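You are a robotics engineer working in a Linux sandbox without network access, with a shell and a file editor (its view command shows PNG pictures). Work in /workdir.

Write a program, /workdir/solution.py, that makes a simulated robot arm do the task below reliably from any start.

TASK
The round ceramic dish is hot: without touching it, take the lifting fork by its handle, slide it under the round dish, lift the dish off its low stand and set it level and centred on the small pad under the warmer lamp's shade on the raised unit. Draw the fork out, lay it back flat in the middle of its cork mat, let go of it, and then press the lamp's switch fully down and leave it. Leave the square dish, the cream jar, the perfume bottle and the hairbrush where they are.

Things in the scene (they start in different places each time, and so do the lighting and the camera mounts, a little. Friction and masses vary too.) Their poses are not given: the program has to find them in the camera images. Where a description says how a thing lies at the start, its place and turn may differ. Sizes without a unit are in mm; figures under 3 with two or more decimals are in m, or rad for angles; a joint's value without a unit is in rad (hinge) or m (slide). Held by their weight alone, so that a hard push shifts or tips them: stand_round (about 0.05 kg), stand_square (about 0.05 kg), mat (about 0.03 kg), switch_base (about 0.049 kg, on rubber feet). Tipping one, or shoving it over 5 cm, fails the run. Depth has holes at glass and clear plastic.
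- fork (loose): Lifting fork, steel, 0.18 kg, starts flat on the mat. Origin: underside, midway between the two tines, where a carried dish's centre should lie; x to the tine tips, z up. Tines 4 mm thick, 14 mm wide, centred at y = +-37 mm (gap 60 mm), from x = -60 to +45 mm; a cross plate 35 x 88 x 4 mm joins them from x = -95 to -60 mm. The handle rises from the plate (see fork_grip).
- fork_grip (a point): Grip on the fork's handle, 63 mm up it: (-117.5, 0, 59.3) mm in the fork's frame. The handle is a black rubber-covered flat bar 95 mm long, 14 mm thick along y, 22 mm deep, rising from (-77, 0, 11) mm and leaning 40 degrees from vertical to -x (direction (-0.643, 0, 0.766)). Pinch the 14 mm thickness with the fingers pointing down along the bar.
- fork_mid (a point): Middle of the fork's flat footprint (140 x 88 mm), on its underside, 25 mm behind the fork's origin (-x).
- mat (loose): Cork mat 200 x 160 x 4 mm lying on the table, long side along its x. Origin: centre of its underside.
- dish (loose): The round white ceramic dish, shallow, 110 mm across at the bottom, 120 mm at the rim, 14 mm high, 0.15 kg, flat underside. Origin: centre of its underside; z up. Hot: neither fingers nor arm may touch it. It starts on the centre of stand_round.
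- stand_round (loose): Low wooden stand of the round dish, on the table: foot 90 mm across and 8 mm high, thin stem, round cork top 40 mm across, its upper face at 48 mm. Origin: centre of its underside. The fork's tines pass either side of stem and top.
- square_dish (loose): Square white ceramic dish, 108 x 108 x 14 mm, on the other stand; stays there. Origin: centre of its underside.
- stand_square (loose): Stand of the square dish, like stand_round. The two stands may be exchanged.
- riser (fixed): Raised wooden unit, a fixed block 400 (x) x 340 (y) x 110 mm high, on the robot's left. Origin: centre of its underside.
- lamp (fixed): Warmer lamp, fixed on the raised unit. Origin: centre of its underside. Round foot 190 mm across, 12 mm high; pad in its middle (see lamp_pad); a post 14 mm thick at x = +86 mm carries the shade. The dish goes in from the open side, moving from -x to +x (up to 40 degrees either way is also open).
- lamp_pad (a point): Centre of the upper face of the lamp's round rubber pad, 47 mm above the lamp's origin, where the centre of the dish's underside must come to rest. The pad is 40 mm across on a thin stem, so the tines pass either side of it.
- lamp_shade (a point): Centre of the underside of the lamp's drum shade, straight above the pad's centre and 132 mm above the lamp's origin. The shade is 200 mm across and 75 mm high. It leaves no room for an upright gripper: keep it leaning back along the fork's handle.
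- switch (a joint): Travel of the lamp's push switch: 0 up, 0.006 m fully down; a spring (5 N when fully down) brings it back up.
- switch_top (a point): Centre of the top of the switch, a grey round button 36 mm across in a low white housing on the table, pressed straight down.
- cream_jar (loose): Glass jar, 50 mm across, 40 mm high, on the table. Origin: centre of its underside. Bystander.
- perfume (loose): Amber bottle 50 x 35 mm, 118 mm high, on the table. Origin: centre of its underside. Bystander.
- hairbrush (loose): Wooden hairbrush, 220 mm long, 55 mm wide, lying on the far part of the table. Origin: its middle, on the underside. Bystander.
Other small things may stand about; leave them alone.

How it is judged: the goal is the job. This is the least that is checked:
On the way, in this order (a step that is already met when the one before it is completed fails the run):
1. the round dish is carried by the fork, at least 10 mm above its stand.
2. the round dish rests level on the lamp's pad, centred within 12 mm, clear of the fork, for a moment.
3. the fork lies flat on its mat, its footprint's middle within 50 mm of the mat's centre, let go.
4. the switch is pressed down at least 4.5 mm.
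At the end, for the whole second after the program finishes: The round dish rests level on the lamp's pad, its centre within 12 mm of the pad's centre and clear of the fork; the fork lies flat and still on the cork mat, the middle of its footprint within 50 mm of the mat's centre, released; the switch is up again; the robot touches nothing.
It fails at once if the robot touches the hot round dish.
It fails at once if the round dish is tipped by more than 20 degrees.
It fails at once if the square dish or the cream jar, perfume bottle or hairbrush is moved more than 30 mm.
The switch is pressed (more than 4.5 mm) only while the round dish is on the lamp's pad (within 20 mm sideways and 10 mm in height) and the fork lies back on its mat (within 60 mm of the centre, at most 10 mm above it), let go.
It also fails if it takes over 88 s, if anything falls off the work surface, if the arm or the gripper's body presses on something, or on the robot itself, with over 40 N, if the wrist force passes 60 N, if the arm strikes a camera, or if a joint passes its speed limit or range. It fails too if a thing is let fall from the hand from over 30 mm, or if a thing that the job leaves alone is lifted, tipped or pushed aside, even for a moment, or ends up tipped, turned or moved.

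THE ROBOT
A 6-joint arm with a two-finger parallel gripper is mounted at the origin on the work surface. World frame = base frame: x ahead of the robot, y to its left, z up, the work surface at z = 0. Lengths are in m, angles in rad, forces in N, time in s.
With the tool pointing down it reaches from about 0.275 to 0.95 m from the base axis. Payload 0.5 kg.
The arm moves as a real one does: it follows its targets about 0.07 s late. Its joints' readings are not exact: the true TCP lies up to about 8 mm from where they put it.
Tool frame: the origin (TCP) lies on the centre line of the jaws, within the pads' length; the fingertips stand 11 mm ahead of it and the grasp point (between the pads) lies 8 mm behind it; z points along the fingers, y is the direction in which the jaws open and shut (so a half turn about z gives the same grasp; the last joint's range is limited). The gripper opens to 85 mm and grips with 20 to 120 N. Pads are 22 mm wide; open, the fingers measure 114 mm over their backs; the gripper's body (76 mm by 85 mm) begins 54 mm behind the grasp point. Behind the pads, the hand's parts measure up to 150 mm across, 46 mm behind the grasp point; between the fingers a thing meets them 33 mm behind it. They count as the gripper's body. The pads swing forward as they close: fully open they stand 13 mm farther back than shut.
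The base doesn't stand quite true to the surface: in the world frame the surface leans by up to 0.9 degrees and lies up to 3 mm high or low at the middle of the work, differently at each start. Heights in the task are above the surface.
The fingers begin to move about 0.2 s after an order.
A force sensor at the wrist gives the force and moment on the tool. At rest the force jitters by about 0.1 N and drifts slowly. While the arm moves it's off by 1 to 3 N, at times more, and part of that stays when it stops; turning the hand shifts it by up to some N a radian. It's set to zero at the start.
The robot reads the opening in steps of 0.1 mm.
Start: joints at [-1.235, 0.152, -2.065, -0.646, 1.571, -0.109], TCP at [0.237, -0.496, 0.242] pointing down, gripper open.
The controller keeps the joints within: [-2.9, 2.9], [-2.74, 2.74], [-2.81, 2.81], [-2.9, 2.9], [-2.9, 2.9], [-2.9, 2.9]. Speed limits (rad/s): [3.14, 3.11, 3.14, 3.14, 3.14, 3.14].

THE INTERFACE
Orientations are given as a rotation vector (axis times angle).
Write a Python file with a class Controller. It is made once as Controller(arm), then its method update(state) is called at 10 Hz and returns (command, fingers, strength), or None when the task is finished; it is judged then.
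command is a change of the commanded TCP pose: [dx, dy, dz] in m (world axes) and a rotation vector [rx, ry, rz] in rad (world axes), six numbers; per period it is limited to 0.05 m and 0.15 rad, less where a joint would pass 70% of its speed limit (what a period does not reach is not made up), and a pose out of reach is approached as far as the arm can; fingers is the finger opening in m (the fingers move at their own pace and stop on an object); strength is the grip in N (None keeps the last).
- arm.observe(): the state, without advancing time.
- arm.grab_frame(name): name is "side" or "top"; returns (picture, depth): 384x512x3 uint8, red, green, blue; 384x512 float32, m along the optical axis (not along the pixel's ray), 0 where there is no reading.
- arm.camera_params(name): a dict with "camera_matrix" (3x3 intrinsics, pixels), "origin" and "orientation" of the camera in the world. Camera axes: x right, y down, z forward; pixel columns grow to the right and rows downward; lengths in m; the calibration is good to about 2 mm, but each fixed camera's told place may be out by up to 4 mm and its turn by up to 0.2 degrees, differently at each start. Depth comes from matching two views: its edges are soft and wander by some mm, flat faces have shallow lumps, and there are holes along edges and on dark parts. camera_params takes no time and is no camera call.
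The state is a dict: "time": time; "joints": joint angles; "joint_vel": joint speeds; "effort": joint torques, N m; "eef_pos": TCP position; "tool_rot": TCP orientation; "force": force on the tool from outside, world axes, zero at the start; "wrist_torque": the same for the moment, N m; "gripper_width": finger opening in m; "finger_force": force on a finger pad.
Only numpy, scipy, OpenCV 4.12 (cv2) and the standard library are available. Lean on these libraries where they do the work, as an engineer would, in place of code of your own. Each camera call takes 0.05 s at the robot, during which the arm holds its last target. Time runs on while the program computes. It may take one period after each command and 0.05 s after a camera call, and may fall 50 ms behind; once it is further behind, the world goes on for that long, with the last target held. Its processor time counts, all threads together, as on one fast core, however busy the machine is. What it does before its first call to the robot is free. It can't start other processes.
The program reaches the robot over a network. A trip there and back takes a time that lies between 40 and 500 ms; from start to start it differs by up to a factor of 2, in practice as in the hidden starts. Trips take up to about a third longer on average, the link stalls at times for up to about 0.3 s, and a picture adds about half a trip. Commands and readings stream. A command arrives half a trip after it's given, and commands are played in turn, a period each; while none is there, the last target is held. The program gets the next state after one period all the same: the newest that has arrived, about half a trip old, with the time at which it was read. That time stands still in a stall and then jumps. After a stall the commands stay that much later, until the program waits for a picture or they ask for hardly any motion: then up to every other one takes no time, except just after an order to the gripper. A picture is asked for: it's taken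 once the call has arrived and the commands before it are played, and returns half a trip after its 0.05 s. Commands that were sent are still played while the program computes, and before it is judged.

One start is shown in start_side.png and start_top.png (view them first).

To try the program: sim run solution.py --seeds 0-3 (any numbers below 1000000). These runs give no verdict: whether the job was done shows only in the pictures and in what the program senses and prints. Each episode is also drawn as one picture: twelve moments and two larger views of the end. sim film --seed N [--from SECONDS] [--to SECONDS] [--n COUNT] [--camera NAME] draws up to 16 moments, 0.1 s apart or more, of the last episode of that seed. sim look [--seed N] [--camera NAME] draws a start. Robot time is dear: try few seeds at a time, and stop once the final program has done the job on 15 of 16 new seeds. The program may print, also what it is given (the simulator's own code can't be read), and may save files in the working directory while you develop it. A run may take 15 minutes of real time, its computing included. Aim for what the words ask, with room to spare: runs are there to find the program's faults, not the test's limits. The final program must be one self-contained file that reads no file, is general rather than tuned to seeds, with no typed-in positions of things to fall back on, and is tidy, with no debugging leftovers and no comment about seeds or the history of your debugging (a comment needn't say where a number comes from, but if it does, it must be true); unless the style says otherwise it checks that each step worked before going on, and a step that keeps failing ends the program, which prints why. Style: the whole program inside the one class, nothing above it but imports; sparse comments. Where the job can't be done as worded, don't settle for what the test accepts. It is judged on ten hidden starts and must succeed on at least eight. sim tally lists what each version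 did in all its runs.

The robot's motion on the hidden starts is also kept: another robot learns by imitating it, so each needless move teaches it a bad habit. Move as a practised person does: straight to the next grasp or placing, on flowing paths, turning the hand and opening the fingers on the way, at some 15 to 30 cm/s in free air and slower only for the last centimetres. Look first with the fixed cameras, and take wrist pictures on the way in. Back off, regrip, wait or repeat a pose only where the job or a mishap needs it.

View /workdir/start_side.png

View /workdir/start_top.png

```bash
cd /workdir; ls -la; sim --help; sim run --help; sim look --help; sim film --help; nproc; python3 -c "import matplotlib; print(1)"
```

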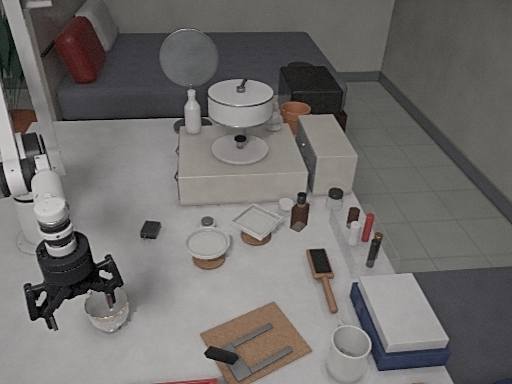

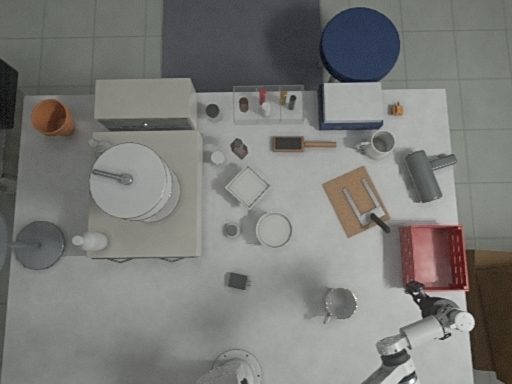

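```text
total 536
drwxr-xr-x  3 agent agent   4096 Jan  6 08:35 .
drwxr-xr-x 23 root  root    4096 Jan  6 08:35 ..
drwxr-xr-x  2 agent agent   4096 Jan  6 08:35 pics
-rw-r--r--  1 agent agent 275808 Jan  1  1970 start_side.png
-rw-r--r--  1 agent agent 254871 Jan  1  1970 start_top.png
usage: sim [-h] {run,look,film,tally} ...

positional arguments:
  {run,look,film,tally}

options:
  -h, --help            show this help message and exit
usage: sim run [-h] [--seeds SEEDS] [--film] program

positional arguments:
  program

options:
  -h, --help     show this help message and exit
  --seeds SEEDS
  --film
usage: sim look [-h] [--seed SEED] [--camera CAMERA]

options:
  -h, --help       show this help message and exit
  --seed SEED
  --camera CAMERA
usage: sim film [-h] [--seed SEED] [--from START] [--to STOP] [--n N]
                [--camera CAMERA]

options:
  -h, --help       show this help message and exit
  --seed SEED
  --from START
  --to STOP
  --n N
  --camera CAMERA
4
Traceback (most recent call last):
  File "<string>", line 1, in <module>
    import matplotlib; print(1)
    ^^^^^^^^^^^^^^^^^
ModuleNotFoundError: No module named 'matplotlib'
```

```bash
cd /workdir; mkdir -p data; cat > grab.py <<'E'
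import numpy as np, pickle, time, os
class Controller:
    def __init__(self, arm):
        self.arm=arm
    def update(self, s):
        d={'state':s}
        for n in ('top','side'):
            d[n]=[self.arm.grab_frame(n) for _ in range(2)]
            d[n+'_p']=self.arm.camera_params(n)
        k=len(os.listdir('/workdir/data'))
        pickle.dump(d,open('/workdir/data/%d_%d.pkl'%(k,os.getpid()),'wb'))
        print(k,os.getpid(),s,d['top_p'],d['side_p'],self.arm.observe()['time'])
        return None
E
sim run grab.py --seeds 0-1; ls data pics; sim tally; python3 -V
```

```text
seed 0: ran (2.18 s)
  peaks (forces smoothed over 0.04 s; joint_speed as a share of its limit): {'wrist_N': 0.02, 'joint_speed': 0.0}
  printed:
    1 882 {'time': 0.0, 'joints': array([-1.23520074,  0.15214491, -2.06586981, -0.64534894,  1.5708024 ,
           -0.10920978]), 'joint_vel': array([ 0.00039266, -0.00037202, -0.00127449, -0.00120411, -0.00140145,
           -0.00038318]), 'effort': array([-5.26684847e-02, -1.28711753e+01,  9.73568520e+00, -2.04111819e+00,
           -5.57559292e-03,  3.29853926e-03]), 'eef_pos': array([ 0.23650284, -0.495999  ,  0.24163157]), 'tool_rot': array([-2.65573054e+00,  1.67611202e+00,  2.29090119e-03]), 'force': array([0., 0., 0.]), 'wrist_torque': array([-5.54048008e-05, -7.79563248e-04,  4.71565916e-04]), 'finger_force': 0.0, 'gripper_width': 0.08536500000000001} {'camera_matrix': array([[386.68275766,   0.        , 256.8526794 ],
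           [  0.        , 386.68275766, 189.58722278],
           [  0.        ,   0.        ,   1.        ]]), 'origin': array([ 0.39549397, -0.09054454,  1.28450892]), 'orientation': array([-2.12488687,  2.13857083, -0.17185832])} {'camera_matrix': array([[439.92538892,   0.        , 245.85803062],
           [  0.        , 439.92538892, 194.65555282],
           [  0.        ,   0.        ,   1.        ]]), 'origin': array([ 0.44079179, -1.00690251,  0.8091188 ]), 'orientation': array([-2.17326615,  0.16335623, -0.09503003])} 0.8167
seed 1: ran (2.16 s)
  peaks (forces smoothed over 0.04 s; joint_speed as a share of its limit): {'wrist_N': 0.01, 'joint_speed': 0.0}
  printed:
    0 883 {'time': 0.0, 'joints': array([-1.23520651,  0.15215072, -2.06587369, -0.64535657,  1.57079639,
           -0.10919772]), 'joint_vel': array([-0.0003667 ,  0.00030776, -0.00130169, -0.00047248,  0.00132953,
            0.00091   ]), 'effort': array([ 1.56091934e-01, -1.64245012e+01,  9.70851700e+00, -2.03487615e+00,
            1.55693694e-02,  7.63913275e-03]), 'eef_pos': array([ 0.23649873, -0.49600048,  0.24162771]), 'tool_rot': array([-2.65571850e+00,  1.67613751e+00,  2.29929942e-03]), 'force': array([0., 0., 0.]), 'wrist_torque': array([0.00903558, 0.00602337, 0.00340471]), 'finger_force': 0.0, 'gripper_width': 0.08536500000000001} {'camera_matrix': array([[386.68275766,   0.        , 256.8526794 ],
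           [  0.        , 386.68275766, 189.58722278],
           [  0.        ,   0.        ,   1.        ]]), 'origin': array([ 0.39635275, -0.06892861,  1.30677718]), 'orientation': array([-2.11472099,  2.15774275, -0.17425569])} {'camera_matrix': array([[439.92538892,   0.        , 245.85803062],
           [  0.        , 439.92538892, 194.65555282],
           [  0.        ,   0.        ,   1.        ]]), 'origin': array([ 0.45039973, -0.98489602,  0.83063633]), 'orientation': array([-2.19165793,  0.20978903, -0.05903209])} 0.8
2 run
data:
0_883.pkl
1_882.pkl

pics:
version 1, grab.py: 2 runs, on seeds 0-1; peak wrist force 0 N, highest fall 0 mm, largest shift of a thing to be left alone 0 mm
The program as it stands hasn't run.
Python 3.13.15
```

```bash
cd /workdir; mv data/0_883.pkl data/s1.pkl; mv data/1_882.pkl data/s0.pkl
sed -i "s/print(k.*/print(os.getpid())/; s#'/workdir/data/%d_%d.pkl'%(k,os.getpid())#'/workdir/data/p%d.pkl'%os.getpid()#" grab.py
sim run grab.py --seeds 2-11 > log; cat log | head; python3 - <<'E'
import re,os
for s,p in re.findall(r'seed (\d+):.*?printed:\s+(\d+)',open('/workdir/log').read(),re.S):
    os.rename(f'/workdir/data/p{p}.pkl',f'/workdir/data/s{s}.pkl')
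import pickle,cv2,numpy as np
for n in('top','side'):
    ims=[pickle.load(open(f'/workdir/data/s{s}.pkl','rb'))[n][0][0] for s in range(12)]
    cv2.imwrite(f'/workdir/m_{n}.png',np.vstack([np.hstack(ims[i:i+3]) for i in range(0,12,3)])[...,::-1])
E
ls data pics
```

View /workdir/m_top.png

View /workdir/m_side.png

```text
seed 2: ran (2.18 s)
  peaks (forces smoothed over 0.04 s; joint_speed as a share of its limit): {'wrist_N': 0.02, 'joint_speed': 0.0}
  printed:
    1289
seed 3: ran (2.08 s)
  peaks (forces smoothed over 0.04 s; joint_speed as a share of its limit): {'wrist_N': 0.02, 'joint_speed': 0.0}
  printed:
    1287
seed 4: ran (1.93 s)
  peaks (forces smoothed over 0.04 s; joint_speed as a share of its limit): {'wrist_N': 0.02, 'joint_speed': 0.0}
data:
s0.pkl
s1.pkl
s10.pkl
s11.pkl
s2.pkl
s3.pkl
s4.pkl
s5.pkl
s6.pkl
s7.pkl
s8.pkl
s9.pkl

pics:
```

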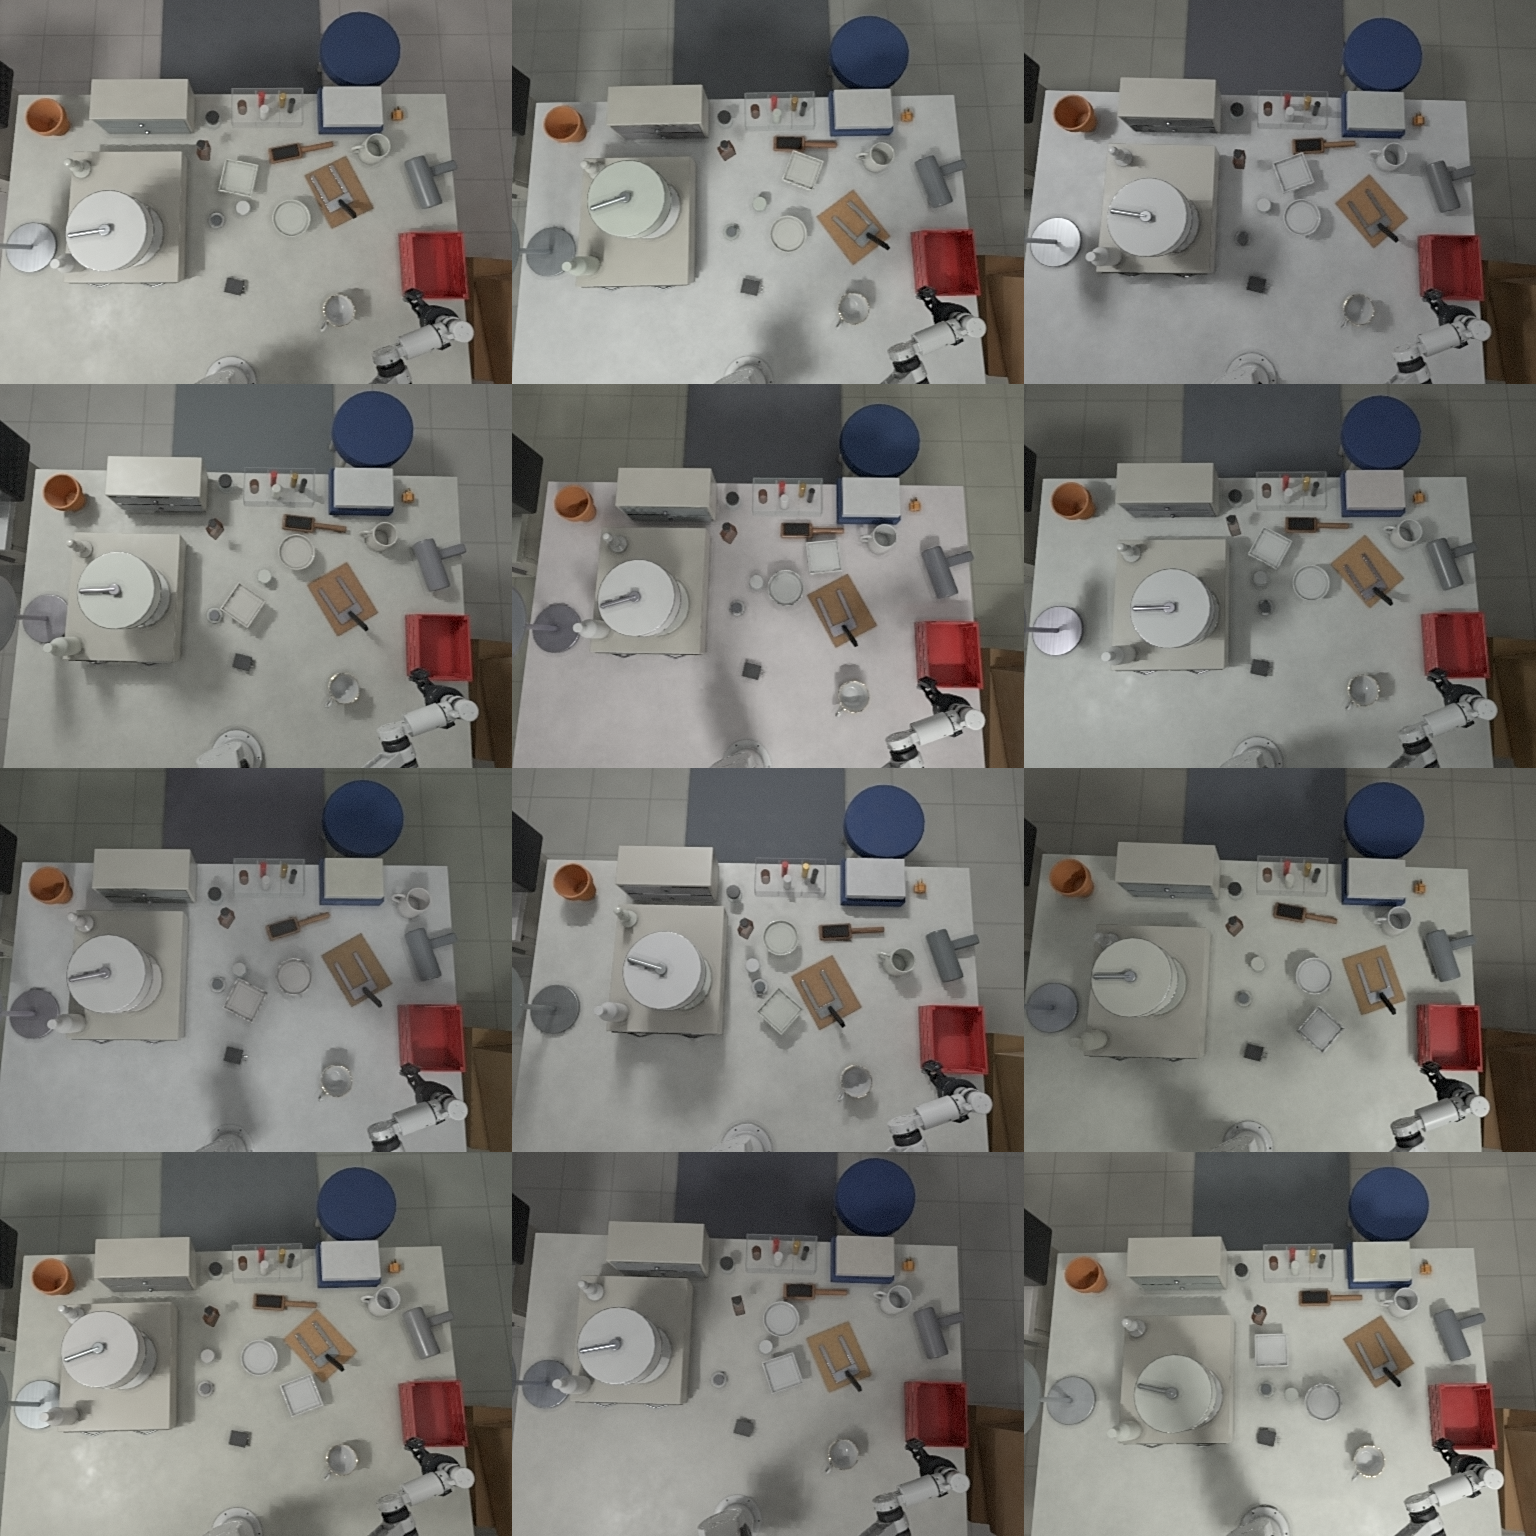

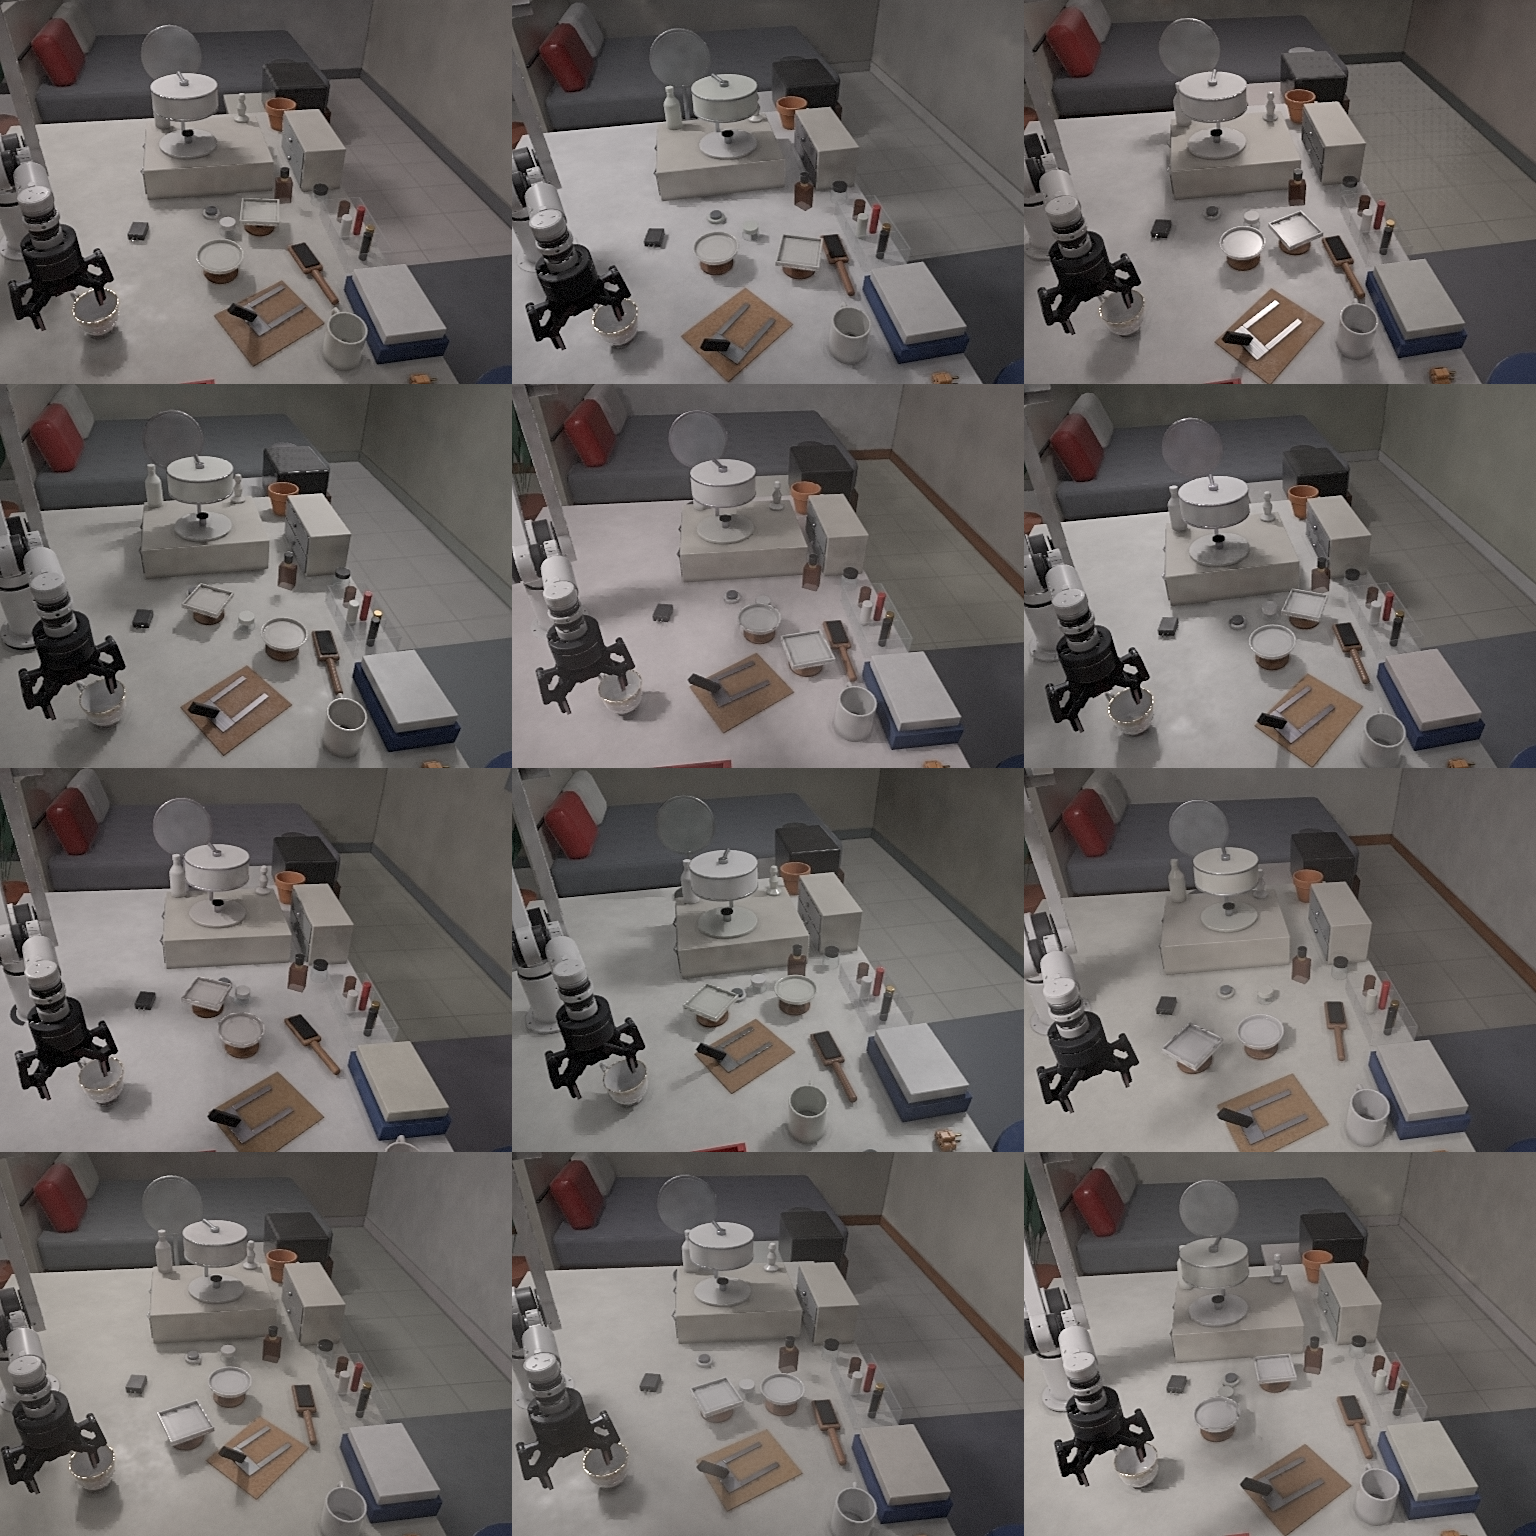

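```bash
cd /workdir; cat > u.py <<'E'
import pickle,cv2,numpy as np
from scipy.spatial.transform import Rotation as R
def load(s): return pickle.load(open(f'/workdir/data/s{s}.pkl','rb'))
def cloud(dep,p):
    K=p['camera_matrix'];v,u=np.mgrid[:384,:512]
    c=np.stack([(u-K[0,2])/K[0,0]*dep,(v-K[1,2])/K[1,1]*dep,dep],-1)
    return c@R.from_rotvec(p['orientation']).as_matrix().T+p['origin']
def plane(P,ok):
    m=ok&(abs(P[...,2])<.02)&(P[...,0]>.15)&(P[...,0]<.8)&(abs(P[...,1])<.5)
    Q=P[m];A=np.c_[Q[:,:2],np.ones(len(Q))];w=np.ones(len(Q),bool)
    for t in(.008,.005,.003,.003,.003):
        c=np.linalg.lstsq(A[w],Q[w,2],rcond=None)[0];r=Q[:,2]-A@c;w=abs(r)<t
    return c,r[w].std()
E
python3 - <<'E'
from u import *
for s in range(12):
    d=load(s);out=[]
    for n in('top','side'):
        im,dep=d[n][0];P=cloud(dep,d[n+'_p']);c,sd=plane(P,dep>0)
        dd=d[n][1][1]-dep; ok=(dep>0)&(d[n][1][1]>0)&(abs(P[...,2])<.02)
        print(s,n,np.round(c[:2]*1000,1),round((c@[.5,0,1])*1000,1),round(sd*1000,2),np.round(np.median(abs(dd[ok]))*1000,2),end=' | ')
        h=P[...,2]-P[...,:2]@c[:2]-c[2]
        v=cv2.applyColorMap(np.clip((h+.01)/.1*255,0,255).astype('u1'),cv2.COLORMAP_TURBO);v[dep==0]=0
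        sl=np.s_[120:290,60:400] if n=='top' else np.s_[60:384,100:440]
        out.append(cv2.resize(np.hstack([im[sl][...,::-1],v[sl]]),None,fx=3,fy=3,interpolation=cv2.INTER_CUBIC))
    print()
    cv2.imwrite(f'h{s}.png',np.vstack(out))
E
```

View /workdir/h7.png

```text
0 top [0.3 8.7] 5.2 1.62 2.6 | 0 side [-1.1 10.1] 3.9 1.56 2.56 | 
1 top [-12.9   1.8] -1.5 1.64 2.69 | 1 side [-13.7  -2.6] -5.6 1.59 2.58 | 
2 top [ 6.4 10.1] -4.0 1.63 2.67 | 2 side [ 8. 12.] -0.0 1.59 2.52 | 
3 top [15.4  1.9] -0.8 1.63 2.72 | 3 side [15.1  1.5] -11.4 1.55 2.52 | 
4 top [-9.1 -3.1] 0.7 1.64 2.71 | 4 side [-10.1   0.1] 3.6 1.58 2.55 | 
5 top [ 0.8 13.5] 3.9 1.62 2.61 | 5 side [ 4. 15.] 2.3 1.57 2.54 | 
6 top [-8.9 -1.4] 4.5 1.63 2.63 | 6 side [-5.5  1. ] 4.1 1.57 2.63 | 
7 top [ 9.9 11.4] 3.1 1.64 2.62 | 7 side [ 7.4 12. ] 1.7 1.55 2.47 | 
8 top [-5.5 -1.1] 1.1 1.63 2.66 | 8 side [-6.8 -3.4] -2.6 1.59 2.6 | 
9 top [-8.6 -5.5] 0.4 1.62 2.69 | 9 side [-11.3  -2.2] 2.6 1.55 2.5 | 
10 top [-9.   8.1] 9.2 1.62 2.65 | 10 side [-12.7   9.6] 6.1 1.57 2.54 | 
11 top [ 3.8 -5.9] -2.6 1.64 2.71 | 11 side [ 5.8 -3.4] 3.0 1.57 2.55 |
```

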